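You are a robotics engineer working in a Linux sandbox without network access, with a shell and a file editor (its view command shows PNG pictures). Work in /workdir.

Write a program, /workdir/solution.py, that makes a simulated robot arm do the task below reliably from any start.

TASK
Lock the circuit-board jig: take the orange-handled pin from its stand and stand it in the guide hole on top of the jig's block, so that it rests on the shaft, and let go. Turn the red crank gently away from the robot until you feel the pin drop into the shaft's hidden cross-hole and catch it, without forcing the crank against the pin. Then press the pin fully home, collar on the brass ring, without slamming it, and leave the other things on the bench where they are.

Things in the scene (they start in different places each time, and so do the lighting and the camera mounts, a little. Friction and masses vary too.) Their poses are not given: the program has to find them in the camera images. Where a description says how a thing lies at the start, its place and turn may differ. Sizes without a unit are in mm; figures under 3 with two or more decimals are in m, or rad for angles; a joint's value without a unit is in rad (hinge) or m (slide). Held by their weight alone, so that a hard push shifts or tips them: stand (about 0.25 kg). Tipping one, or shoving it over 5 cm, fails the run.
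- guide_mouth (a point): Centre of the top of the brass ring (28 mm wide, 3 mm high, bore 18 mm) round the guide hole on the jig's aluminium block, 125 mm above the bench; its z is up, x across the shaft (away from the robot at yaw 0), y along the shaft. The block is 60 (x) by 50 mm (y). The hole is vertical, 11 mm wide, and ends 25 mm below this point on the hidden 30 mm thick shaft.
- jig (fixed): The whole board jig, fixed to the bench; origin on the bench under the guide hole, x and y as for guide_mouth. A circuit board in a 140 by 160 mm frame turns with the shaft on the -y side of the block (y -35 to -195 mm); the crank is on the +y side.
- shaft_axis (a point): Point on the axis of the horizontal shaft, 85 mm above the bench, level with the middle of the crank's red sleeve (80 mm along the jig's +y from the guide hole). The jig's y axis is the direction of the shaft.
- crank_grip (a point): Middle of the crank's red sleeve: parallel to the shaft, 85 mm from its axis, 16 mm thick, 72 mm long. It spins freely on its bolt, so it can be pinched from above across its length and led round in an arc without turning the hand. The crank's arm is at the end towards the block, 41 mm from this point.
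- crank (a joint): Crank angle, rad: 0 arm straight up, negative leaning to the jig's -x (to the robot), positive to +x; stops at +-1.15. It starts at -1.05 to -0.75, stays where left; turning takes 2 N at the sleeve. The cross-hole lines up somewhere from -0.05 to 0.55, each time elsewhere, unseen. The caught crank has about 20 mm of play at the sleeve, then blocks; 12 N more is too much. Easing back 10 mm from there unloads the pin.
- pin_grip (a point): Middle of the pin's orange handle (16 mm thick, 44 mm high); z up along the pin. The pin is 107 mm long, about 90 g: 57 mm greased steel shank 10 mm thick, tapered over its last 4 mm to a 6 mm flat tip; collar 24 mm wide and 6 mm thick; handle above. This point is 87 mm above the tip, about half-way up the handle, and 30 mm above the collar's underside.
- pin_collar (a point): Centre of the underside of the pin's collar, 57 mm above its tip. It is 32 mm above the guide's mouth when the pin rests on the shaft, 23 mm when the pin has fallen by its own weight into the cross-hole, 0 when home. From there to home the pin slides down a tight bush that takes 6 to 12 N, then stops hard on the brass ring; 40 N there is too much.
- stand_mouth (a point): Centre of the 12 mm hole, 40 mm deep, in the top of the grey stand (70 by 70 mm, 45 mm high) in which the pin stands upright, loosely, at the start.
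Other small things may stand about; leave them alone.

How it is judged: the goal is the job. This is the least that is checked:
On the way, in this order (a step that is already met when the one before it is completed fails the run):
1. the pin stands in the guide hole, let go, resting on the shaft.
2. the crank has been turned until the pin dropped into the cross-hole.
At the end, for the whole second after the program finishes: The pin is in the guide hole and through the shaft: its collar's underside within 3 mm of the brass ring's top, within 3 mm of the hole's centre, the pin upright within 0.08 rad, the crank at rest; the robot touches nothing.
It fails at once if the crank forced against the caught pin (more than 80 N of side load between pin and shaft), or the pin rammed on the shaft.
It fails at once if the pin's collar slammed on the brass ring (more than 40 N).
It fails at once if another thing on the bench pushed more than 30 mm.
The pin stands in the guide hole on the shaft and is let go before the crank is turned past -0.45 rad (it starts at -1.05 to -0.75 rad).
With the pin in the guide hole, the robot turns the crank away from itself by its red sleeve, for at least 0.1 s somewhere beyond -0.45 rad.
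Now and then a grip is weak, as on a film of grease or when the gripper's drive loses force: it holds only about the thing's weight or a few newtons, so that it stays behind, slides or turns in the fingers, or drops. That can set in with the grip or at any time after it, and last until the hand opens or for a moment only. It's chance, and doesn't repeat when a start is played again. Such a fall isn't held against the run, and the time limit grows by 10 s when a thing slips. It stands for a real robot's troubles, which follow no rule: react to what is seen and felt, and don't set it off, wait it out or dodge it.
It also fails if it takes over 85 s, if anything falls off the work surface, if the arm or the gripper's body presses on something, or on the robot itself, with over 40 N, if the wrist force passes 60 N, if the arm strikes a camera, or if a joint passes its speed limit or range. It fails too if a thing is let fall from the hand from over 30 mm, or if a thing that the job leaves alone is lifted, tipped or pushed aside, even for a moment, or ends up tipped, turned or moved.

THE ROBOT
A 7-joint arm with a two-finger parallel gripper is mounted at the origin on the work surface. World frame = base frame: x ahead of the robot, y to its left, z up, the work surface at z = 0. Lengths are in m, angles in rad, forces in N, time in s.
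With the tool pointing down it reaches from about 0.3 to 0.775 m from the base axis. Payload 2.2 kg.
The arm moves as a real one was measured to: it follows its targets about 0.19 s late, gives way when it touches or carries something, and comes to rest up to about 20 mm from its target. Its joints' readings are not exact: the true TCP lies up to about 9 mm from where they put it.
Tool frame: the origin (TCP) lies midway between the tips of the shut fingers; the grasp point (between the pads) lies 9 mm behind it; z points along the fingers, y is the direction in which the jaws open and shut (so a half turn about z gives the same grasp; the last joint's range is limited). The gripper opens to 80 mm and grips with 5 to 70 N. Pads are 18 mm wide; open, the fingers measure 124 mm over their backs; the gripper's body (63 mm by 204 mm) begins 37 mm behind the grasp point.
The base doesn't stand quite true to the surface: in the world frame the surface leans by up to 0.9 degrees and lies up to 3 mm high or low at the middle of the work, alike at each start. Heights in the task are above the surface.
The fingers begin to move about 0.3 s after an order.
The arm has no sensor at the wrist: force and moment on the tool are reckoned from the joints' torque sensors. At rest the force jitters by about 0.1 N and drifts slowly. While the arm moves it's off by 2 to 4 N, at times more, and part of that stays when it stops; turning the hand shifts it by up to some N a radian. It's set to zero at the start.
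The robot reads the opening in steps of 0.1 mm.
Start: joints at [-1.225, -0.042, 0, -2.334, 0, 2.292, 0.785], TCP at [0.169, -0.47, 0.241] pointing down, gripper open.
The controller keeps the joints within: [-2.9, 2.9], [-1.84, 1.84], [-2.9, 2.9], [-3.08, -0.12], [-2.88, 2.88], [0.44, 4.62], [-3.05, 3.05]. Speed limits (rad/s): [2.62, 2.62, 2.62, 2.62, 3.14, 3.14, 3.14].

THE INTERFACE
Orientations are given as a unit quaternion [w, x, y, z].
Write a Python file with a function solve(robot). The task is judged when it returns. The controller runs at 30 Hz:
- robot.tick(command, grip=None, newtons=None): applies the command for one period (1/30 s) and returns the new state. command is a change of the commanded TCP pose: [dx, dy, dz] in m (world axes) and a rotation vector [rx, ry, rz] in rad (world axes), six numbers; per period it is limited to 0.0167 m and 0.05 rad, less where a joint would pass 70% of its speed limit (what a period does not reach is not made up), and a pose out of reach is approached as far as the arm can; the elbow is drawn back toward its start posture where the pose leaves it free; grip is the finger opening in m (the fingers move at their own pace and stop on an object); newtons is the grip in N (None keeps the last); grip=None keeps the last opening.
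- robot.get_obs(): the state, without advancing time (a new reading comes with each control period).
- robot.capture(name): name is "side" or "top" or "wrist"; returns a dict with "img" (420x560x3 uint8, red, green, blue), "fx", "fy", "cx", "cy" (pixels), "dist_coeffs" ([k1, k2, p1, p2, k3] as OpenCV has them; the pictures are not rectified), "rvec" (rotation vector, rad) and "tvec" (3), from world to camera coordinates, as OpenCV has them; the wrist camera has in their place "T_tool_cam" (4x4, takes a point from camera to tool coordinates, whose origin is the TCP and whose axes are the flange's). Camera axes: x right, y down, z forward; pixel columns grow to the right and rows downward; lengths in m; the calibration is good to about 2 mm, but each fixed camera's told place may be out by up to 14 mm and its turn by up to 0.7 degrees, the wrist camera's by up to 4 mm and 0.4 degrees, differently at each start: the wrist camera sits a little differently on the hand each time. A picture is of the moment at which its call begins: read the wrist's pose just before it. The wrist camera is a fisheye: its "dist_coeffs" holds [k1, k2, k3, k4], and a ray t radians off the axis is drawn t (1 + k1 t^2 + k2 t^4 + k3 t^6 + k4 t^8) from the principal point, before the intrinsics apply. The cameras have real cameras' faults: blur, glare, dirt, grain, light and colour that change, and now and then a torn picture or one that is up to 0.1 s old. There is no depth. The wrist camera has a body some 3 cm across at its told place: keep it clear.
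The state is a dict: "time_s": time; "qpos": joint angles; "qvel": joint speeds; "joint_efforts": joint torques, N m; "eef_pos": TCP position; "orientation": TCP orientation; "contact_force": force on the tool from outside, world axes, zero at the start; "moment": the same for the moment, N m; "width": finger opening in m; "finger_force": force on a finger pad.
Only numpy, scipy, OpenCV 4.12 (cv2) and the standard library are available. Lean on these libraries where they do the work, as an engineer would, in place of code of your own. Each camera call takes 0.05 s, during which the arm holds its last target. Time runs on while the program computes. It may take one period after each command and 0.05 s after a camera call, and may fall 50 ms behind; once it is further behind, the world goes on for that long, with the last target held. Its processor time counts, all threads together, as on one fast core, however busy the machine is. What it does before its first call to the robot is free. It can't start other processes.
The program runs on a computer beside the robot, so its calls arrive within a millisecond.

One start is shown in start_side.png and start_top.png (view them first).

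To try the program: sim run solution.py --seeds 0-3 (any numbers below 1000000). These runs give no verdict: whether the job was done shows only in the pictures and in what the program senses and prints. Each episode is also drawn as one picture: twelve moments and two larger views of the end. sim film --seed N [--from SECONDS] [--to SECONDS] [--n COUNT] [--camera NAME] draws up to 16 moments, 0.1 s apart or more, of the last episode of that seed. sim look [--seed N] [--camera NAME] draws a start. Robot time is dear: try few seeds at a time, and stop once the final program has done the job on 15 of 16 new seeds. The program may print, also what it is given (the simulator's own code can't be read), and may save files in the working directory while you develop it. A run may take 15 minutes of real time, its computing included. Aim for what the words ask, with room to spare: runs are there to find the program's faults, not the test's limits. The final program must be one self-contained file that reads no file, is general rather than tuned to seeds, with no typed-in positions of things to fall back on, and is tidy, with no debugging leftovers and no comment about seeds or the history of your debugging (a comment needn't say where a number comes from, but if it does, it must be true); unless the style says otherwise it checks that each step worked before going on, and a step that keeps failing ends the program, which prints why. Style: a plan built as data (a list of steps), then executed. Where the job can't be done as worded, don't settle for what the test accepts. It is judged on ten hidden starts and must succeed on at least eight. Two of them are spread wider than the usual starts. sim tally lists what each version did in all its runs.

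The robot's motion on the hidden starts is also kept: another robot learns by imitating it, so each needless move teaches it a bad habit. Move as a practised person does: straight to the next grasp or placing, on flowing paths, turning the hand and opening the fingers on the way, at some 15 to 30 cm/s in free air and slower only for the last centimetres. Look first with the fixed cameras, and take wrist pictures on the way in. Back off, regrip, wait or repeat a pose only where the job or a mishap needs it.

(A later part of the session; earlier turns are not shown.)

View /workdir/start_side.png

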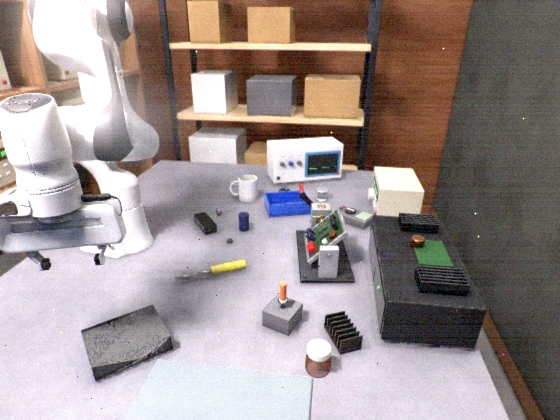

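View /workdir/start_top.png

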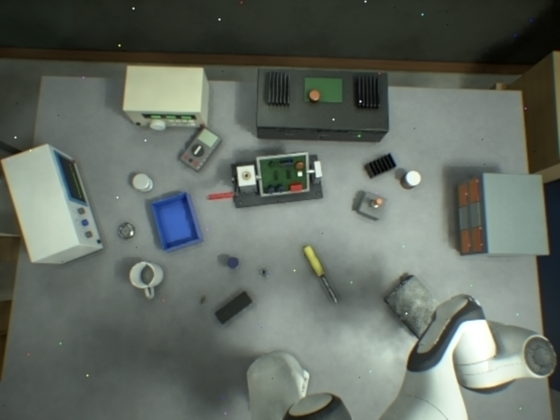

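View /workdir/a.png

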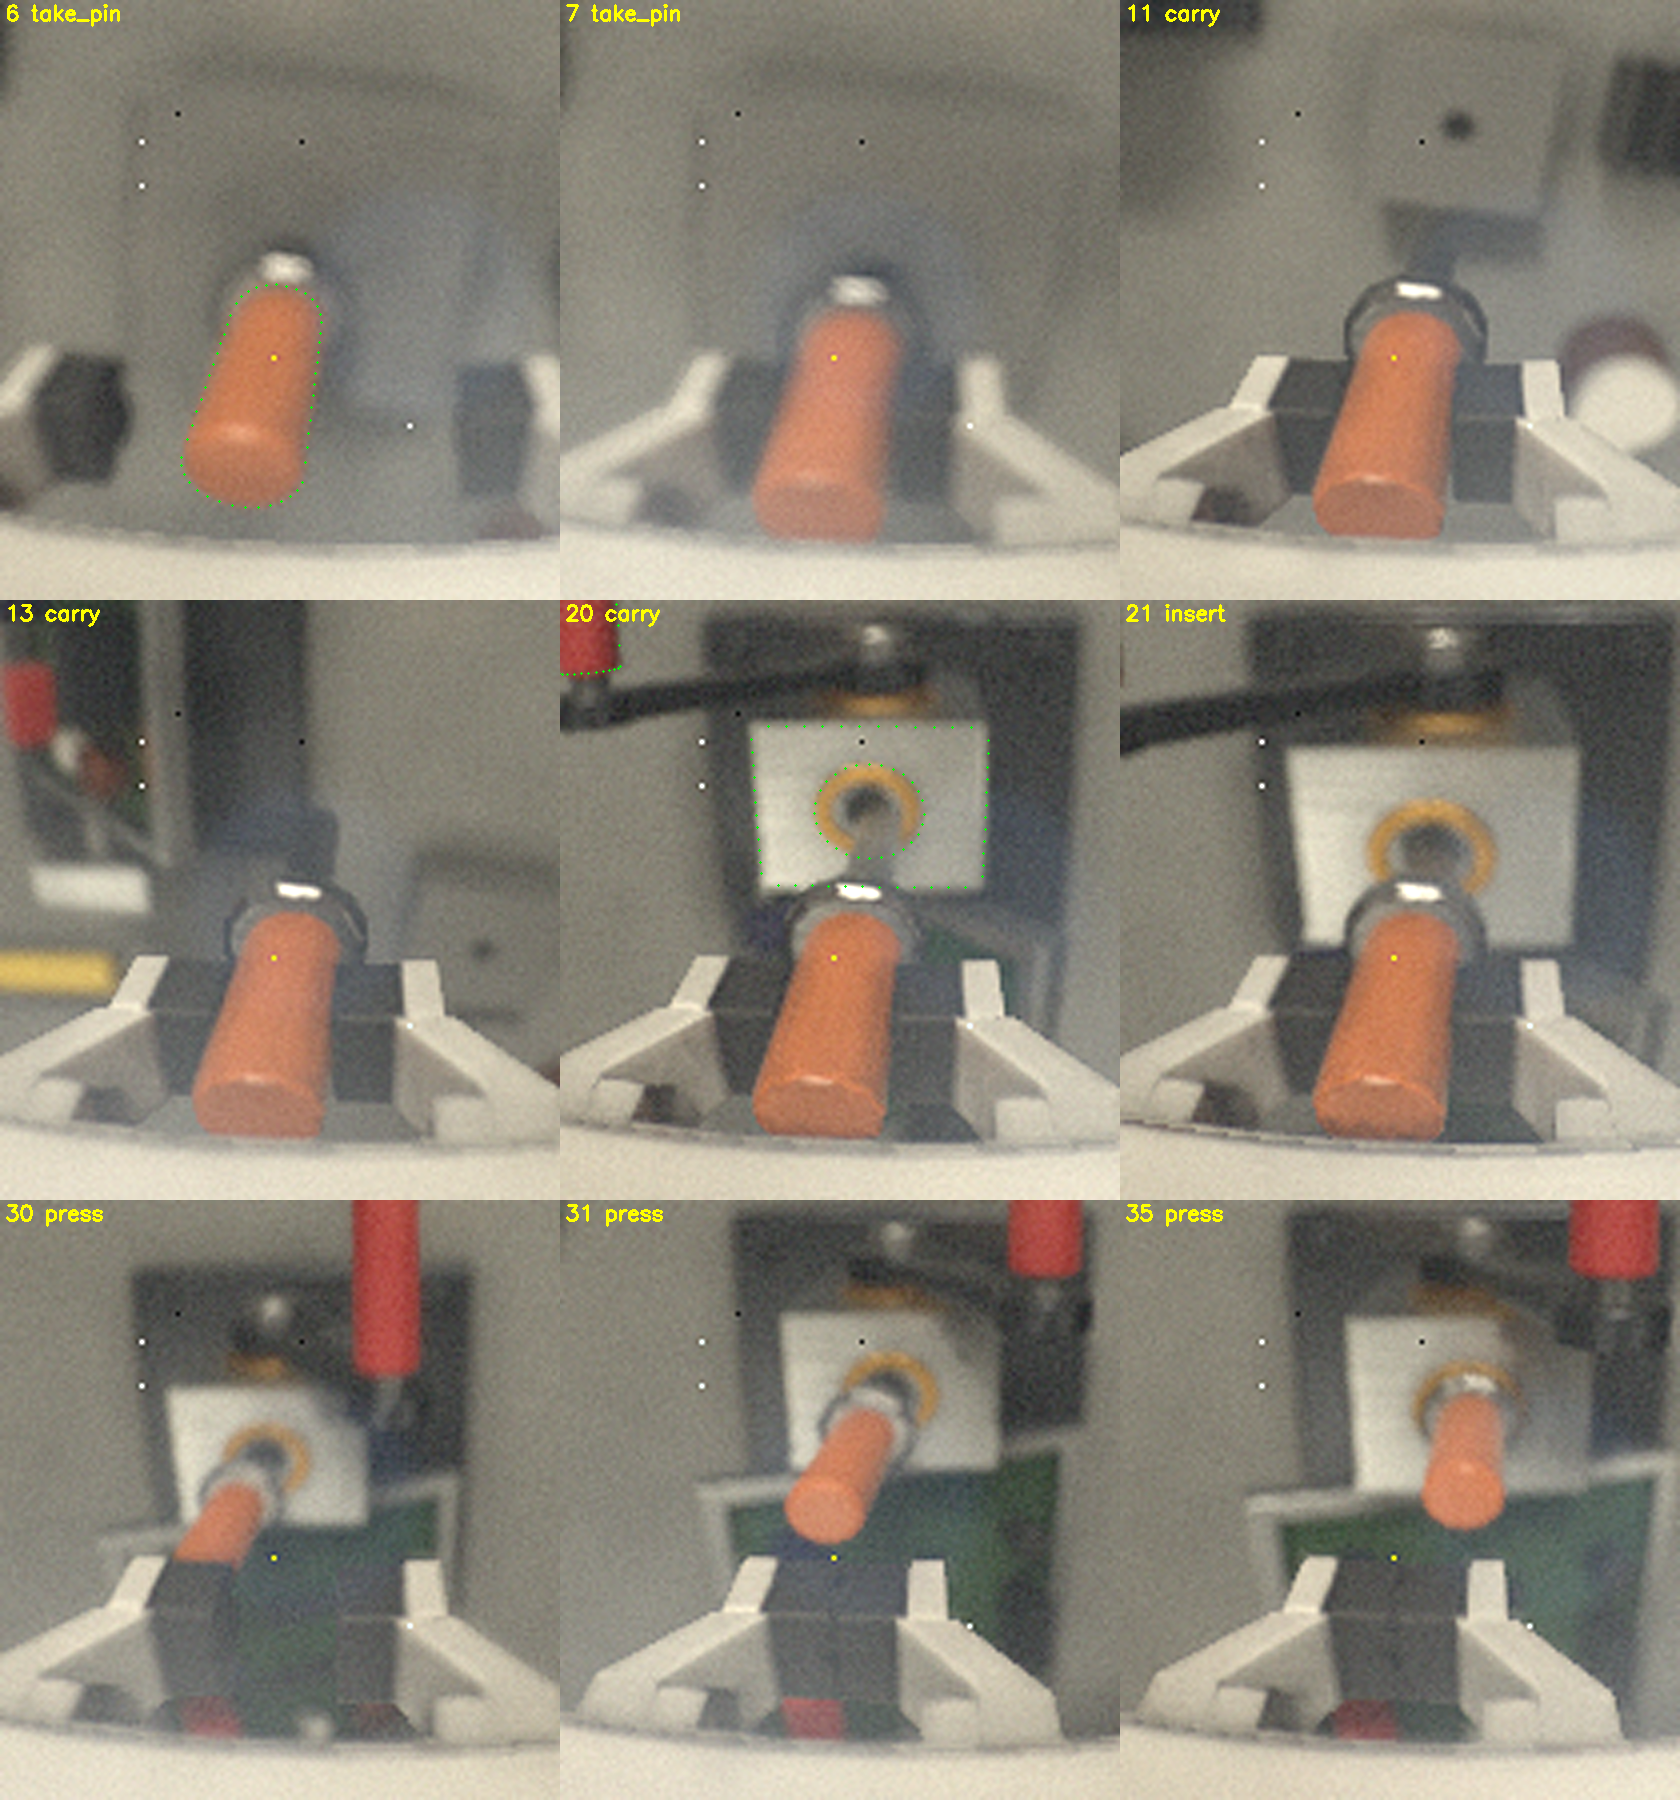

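```bash
cd /workdir; cat > idn.py <<'E'
import pickle,numpy as np
from scipy.spatial.transform import Rotation as Ro
from scipy import ndimage
np.set_printoptions(suppress=True,linewidth=200,precision=4)
DH=[(0,.333,0),(0,0,-1),(0,.316,1),(.0825,0,1),(-.0825,.384,-1),(0,0,1),(.088,0,1)]
def jac(q):
    R=np.eye(3);p=np.zeros(3);Z=[];P=[]
    for (a,d,al),t in zip(DH,q):
        p=p+R[:,0]*a;R=R@Ro.from_euler('x',al*np.pi/2).as_matrix();p=p+R[:,2]*d;R=R@Ro.from_euler('z',t).as_matrix();Z.append(R[:,2]);P.append(p)
    p=p+R[:,2]*(.107+.1124);Z=np.array(Z)
    return np.c_[np.cross(Z,p-np.array(P)),Z].T,p
if __name__=='__main__':
  L,S,j=pickle.load(open('d/run2.pkl','rb'))
  print(jac(L[50][3]['qpos'])[1]-L[50][3]['eef_pos'])
  t=np.array([l[3]['time_s'] for l in L]);P=np.array([l[3]['eef_pos'] for l in L]);C=np.array([l[2] for l in L]);Q=np.array([l[3]['qpos'] for l in L])
  T=np.arange(t[0],t[-1],.005);I=lambda X:np.array([np.interp(T,t,x) for x in X.T]).T
  G=lambda X,o=0:ndimage.gaussian_filter1d(X,10,axis=0,order=o,truncate=6)/.005**o
  p=I(P);q=I(Q);v=G(p,1);a=np.gradient(v,.005,axis=0);qd=np.gradient(q,.005,axis=0);sg=G(np.tanh(qd/.01))
  ok=((T>.9)&(T<9.6))|((T>11)&(T<13.1))|((T>18.4)&(T<20.3));ok&=np.arange(len(T))%4==0
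  J=np.array([jac(x)[0][:3] for x in q[ok]])
  for d in (0,.02,.04,.06,.08,.1):
    c=C[np.clip(np.searchsorted(t-1/30,T-d)-1,0,None)]
    e=G(c-p)[ok]
    for name,A in (('joint',np.dstack([v[ok],a[ok],J*sg[ok][:,None]])[...,:8]),('cart',np.dstack([v[ok],a[ok],G(np.tanh(v/.005))[ok]]))):
      A=A.reshape(-1,A.shape[2]);x=np.linalg.lstsq(A,e.ravel(),rcond=None)[0];print(d,name,x,(A@x-e.ravel()).reshape(-1,3).std(0)*1e3)
    if d in(0,.04):
     for k in range(3):
      A=np.c_[v[ok],a[ok],G(np.tanh(v/.005))[ok]];x=np.linalg.lstsq(A,e[:,k],rcond=None)[0];print('  ',k,x,(A@x-e[:,k]).std()*1e3)
E
python3 idn.py
cat > t3.py <<'E'
exec(open('dev.py').read())
import pickle,types
L,S,j=pickle.load(open('d/run2.pkl','rb'))
def hid(view,points):
    R,p=view.tool; d=(points-view.eye)@R
    return d[:,0]<-1.12*d[:,2]
for i in list(range(5,22))+[31,35]:
    n,o,c,sp,f=S[i]; R=Rotation.from_quat(o['orientation'],scalar_first=True).as_matrix();p=o['eef_pos']
    v=View(c,(R,p)); g=p+.009*UP if 6<i<22 else f[0][1] if f else j['mouth']+[0,0,.053 if i==31 else .03]
    for sd in (1e-4,.2):
        c1,R1,sh=fit_pose(v,handle_edges,g,np.eye(3),.02,[sd,sd,1e-4],hid)
        print(i,((c1-p)@R*1e3).round(1),(c1*1e3).round(1),(R1[:,2]@R).round(3)[:2],round(sh,2),end=' | ')
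    print()
E
python3 t3.py
```

```text
[ 0.      0.     -0.0002]
0 joint [ 0.2093  0.0212 -0.0021  0.0057 -0.0043  0.007   0.0094  0.0184] [4.4063 3.3606 3.8501]
0 cart [0.1893 0.0227 0.0022] [4.9951 3.8887 3.8005]
   0 [ 0.1861 -0.0373 -0.0247  0.0167  0.0007  0.004   0.0033  0.003  -0.0011] 3.3346533799173748
   1 [-0.0157  0.1877  0.0121  0.0013  0.0222 -0.0007  0.0004  0.0007 -0.0004] 3.1073427542294825
   2 [-0.0129  0.0281  0.2051 -0.0044  0.0032  0.0243  0.0005 -0.0013  0.0009] 3.6854551093748955
0.02 joint [ 0.1946  0.0187 -0.0027  0.0053 -0.0047  0.0067  0.008   0.0172] [4.1049 3.0003 3.4507]
0.02 cart [0.174  0.0201 0.002 ] [4.8266 3.5358 3.4211]
0.04 joint [ 0.1795  0.0163 -0.0033  0.0049 -0.0052  0.0064  0.0069  0.016 ] [3.8609 2.7209 3.1425]
0.04 cart [0.1582 0.0176 0.0018] [4.7075 3.2675 3.1309]
   0 [ 0.1526 -0.0365 -0.0235  0.0119  0.0013  0.004   0.0031  0.0028 -0.0008] 3.1890788753594594
   1 [-0.0145  0.1541  0.0101  0.0007  0.0177  0.0006  0.0003  0.0005 -0.0002] 2.401627110621743
   2 [-0.0089  0.029   0.1786 -0.0043  0.0012  0.0189  0.0001 -0.0014  0.0004] 2.9451812662212555
0.06 joint [ 0.1638  0.0139 -0.0038  0.0045 -0.0055  0.0061  0.006   0.015 ] [3.6727 2.5272 2.9252]
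0.06 cart [0.1418 0.0152 0.0017] [4.6294 3.0844 2.9295]
0.08 joint [ 0.1477  0.0116 -0.0043  0.0041 -0.0059  0.0058  0.0053  0.0139] [3.5355 2.4131 2.7896]
0.08 cart [0.1249 0.0129 0.0015] [4.5824 2.9769 2.8076]
0.1 joint [ 0.131   0.0095 -0.0047  0.0038 -0.0062  0.0055  0.0048  0.013 ] [3.4419 2.3629 2.7189]
0.1 cart [0.1075 0.0107 0.0014] [4.5566 2.9277 2.7488]
5 [ 1.4 -6.2 23. ] [ 560.9 -248.6   91.1] [ 0.01  -0.012] 1.0 | 5 [ 2.1 -6.  21.8] [ 561.2 -248.    92.2] [ 0.027 -0.008] 1.0 | 
6 [-1.1 -3.3  0.8] [ 561.2 -248.5   92.5] [ 0.001 -0.001] 0.94 | 6 [ 0.1 -3.1 -0.6] [ 561.6 -247.4   93.9] [0.037 0.006] 0.94 | 
7 [-1.4 -0.4 -7.8] [ 560.  -247.5   92.7] [-0.006 -0.   ] 0.95 | 7 [-1.2 -0.4 -7.6] [ 560.1 -247.3   92.5] [ 0.019 -0.01 ] 0.98 | 
8 [ -0.4  -0.4 -10.1] [ 560.3 -246.5   94.9] [-0.006  0.   ] 0.92 | 8 [ 0.2 -0.3 -9.2] [ 560.6 -246.    94. ] [0.044 0.006] 0.95 | 
9 [-1.  -0.5 -8.1] [ 562.  -247.4   97.5] [-0.003  0.008] 0.95 | 9 [-0.5 -0.4 -8.3] [ 562.2 -247.    97.7] [0.029 0.001] 0.95 | 
10 [-1.8 -0.5 -7.5] [ 565.9 -251.8  154.9] [-0.003  0.008] 0.9 | 10 [-1.8 -0.5 -6.9] [ 565.9 -251.8  154.3] [ 0.019 -0.012] 1.0 | 
11 [-2.4 -0.4 -7.4] [ 563.9 -249.1  238.3] [-0.005  0.007] 0.97 | 11 [-2.5 -0.5 -6.2] [ 563.8 -249.2  237.1] [ 0.028 -0.015] 1.0 | 
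12 [-2.3 -0.3 -7.2] [ 556.9 -199.3  263.4] [ 0.007 -0.001] 1.0 | 12 [-2.3 -0.4 -6.3] [ 556.8 -199.3  262.4] [ 0.031 -0.016] 1.0 | 
13 [-3.1 -0.6 -5.9] [ 532.4 -116.4  266.4] [ 0.005 -0.026] 1.0 | 13 [-2.2 -0.4 -6.5] [ 532.8 -115.5  267. ] [ 0.039 -0.014] 1.0 | 
14 [-2.9 -0.5 -6.6] [502.8 -45.2 266.6] [-0.003 -0.016] 1.0 | 14 [-2.2 -0.4 -6.6] [503.  -44.6 266.6] [ 0.035 -0.016] 1.0 | 
15 [-2.6 -0.4 -7.3] [475.7  13.1 258.1] [-0.006  0.001] 0.97 | 15 [-2.4 -0.4 -6.6] [475.7  13.3 257.3] [ 0.029 -0.017] 1.0 | 
16 [-2.4 -0.3 -7.7] [465.   45.1 246.9] [-0.006  0.01 ] 0.87 | 16 [-2.1 -0.4 -6.7] [465.   45.5 245.9] [ 0.043 -0.014] 1.0 | 
17 [-2.3 -0.3 -7.8] [463.8  58.1 233.9] [-0.     0.009] 0.87 | 17 [-2.3 -0.4 -6.6] [463.8  58.2 232.7] [ 0.038 -0.013] 1.0 | 
18 [-2.3 -0.4 -7.3] [466.   61.  214.8] [ 0.009 -0.006] 0.98 | 18 [-2.4 -0.4 -6.5] [465.9  60.9 213.9] [ 0.033 -0.014] 1.0 | 
19 [-2.3 -0.4 -7.4] [468.8  60.7 216.6] [ 0.011 -0.002] 0.98 | 19 [-2.2 -0.4 -6.7] [468.9  60.8 215.9] [ 0.036 -0.013] 1.0 | 
20 [-2.1 -0.3 -7.9] [471.8  61.7 219.9] [0.007 0.007] 0.97 | 20 [-2.4 -0.4 -6.8] [471.7  61.4 218.9] [ 0.023 -0.015] 1.0 | 
21 [-2.2 -0.4 -7.9] [468.6  60.7 184. ] [-0.004 -0.007] 1.0 | 21 [-2.  -0.3 -6.9] [468.7  60.9 183.1] [ 0.036 -0.009] 1.0 | 
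31 [-5.7 -5.7 55.4] [463.4  61.9 173.5] [-0.007 -0.023] 0.65 | 31 [-7.2 -5.6 57.5] [463.2  60.5 171.4] [ 0.009 -0.104] 1.0 | 
35 [-2.8  8.1 57.2] [469.8  59.7 148.1] [ 0.    -0.006] 1.0 | 35 [-3.1  8.1 57.8] [469.8  59.4 147.6] [-0.006 -0.009] 1.0 |
```

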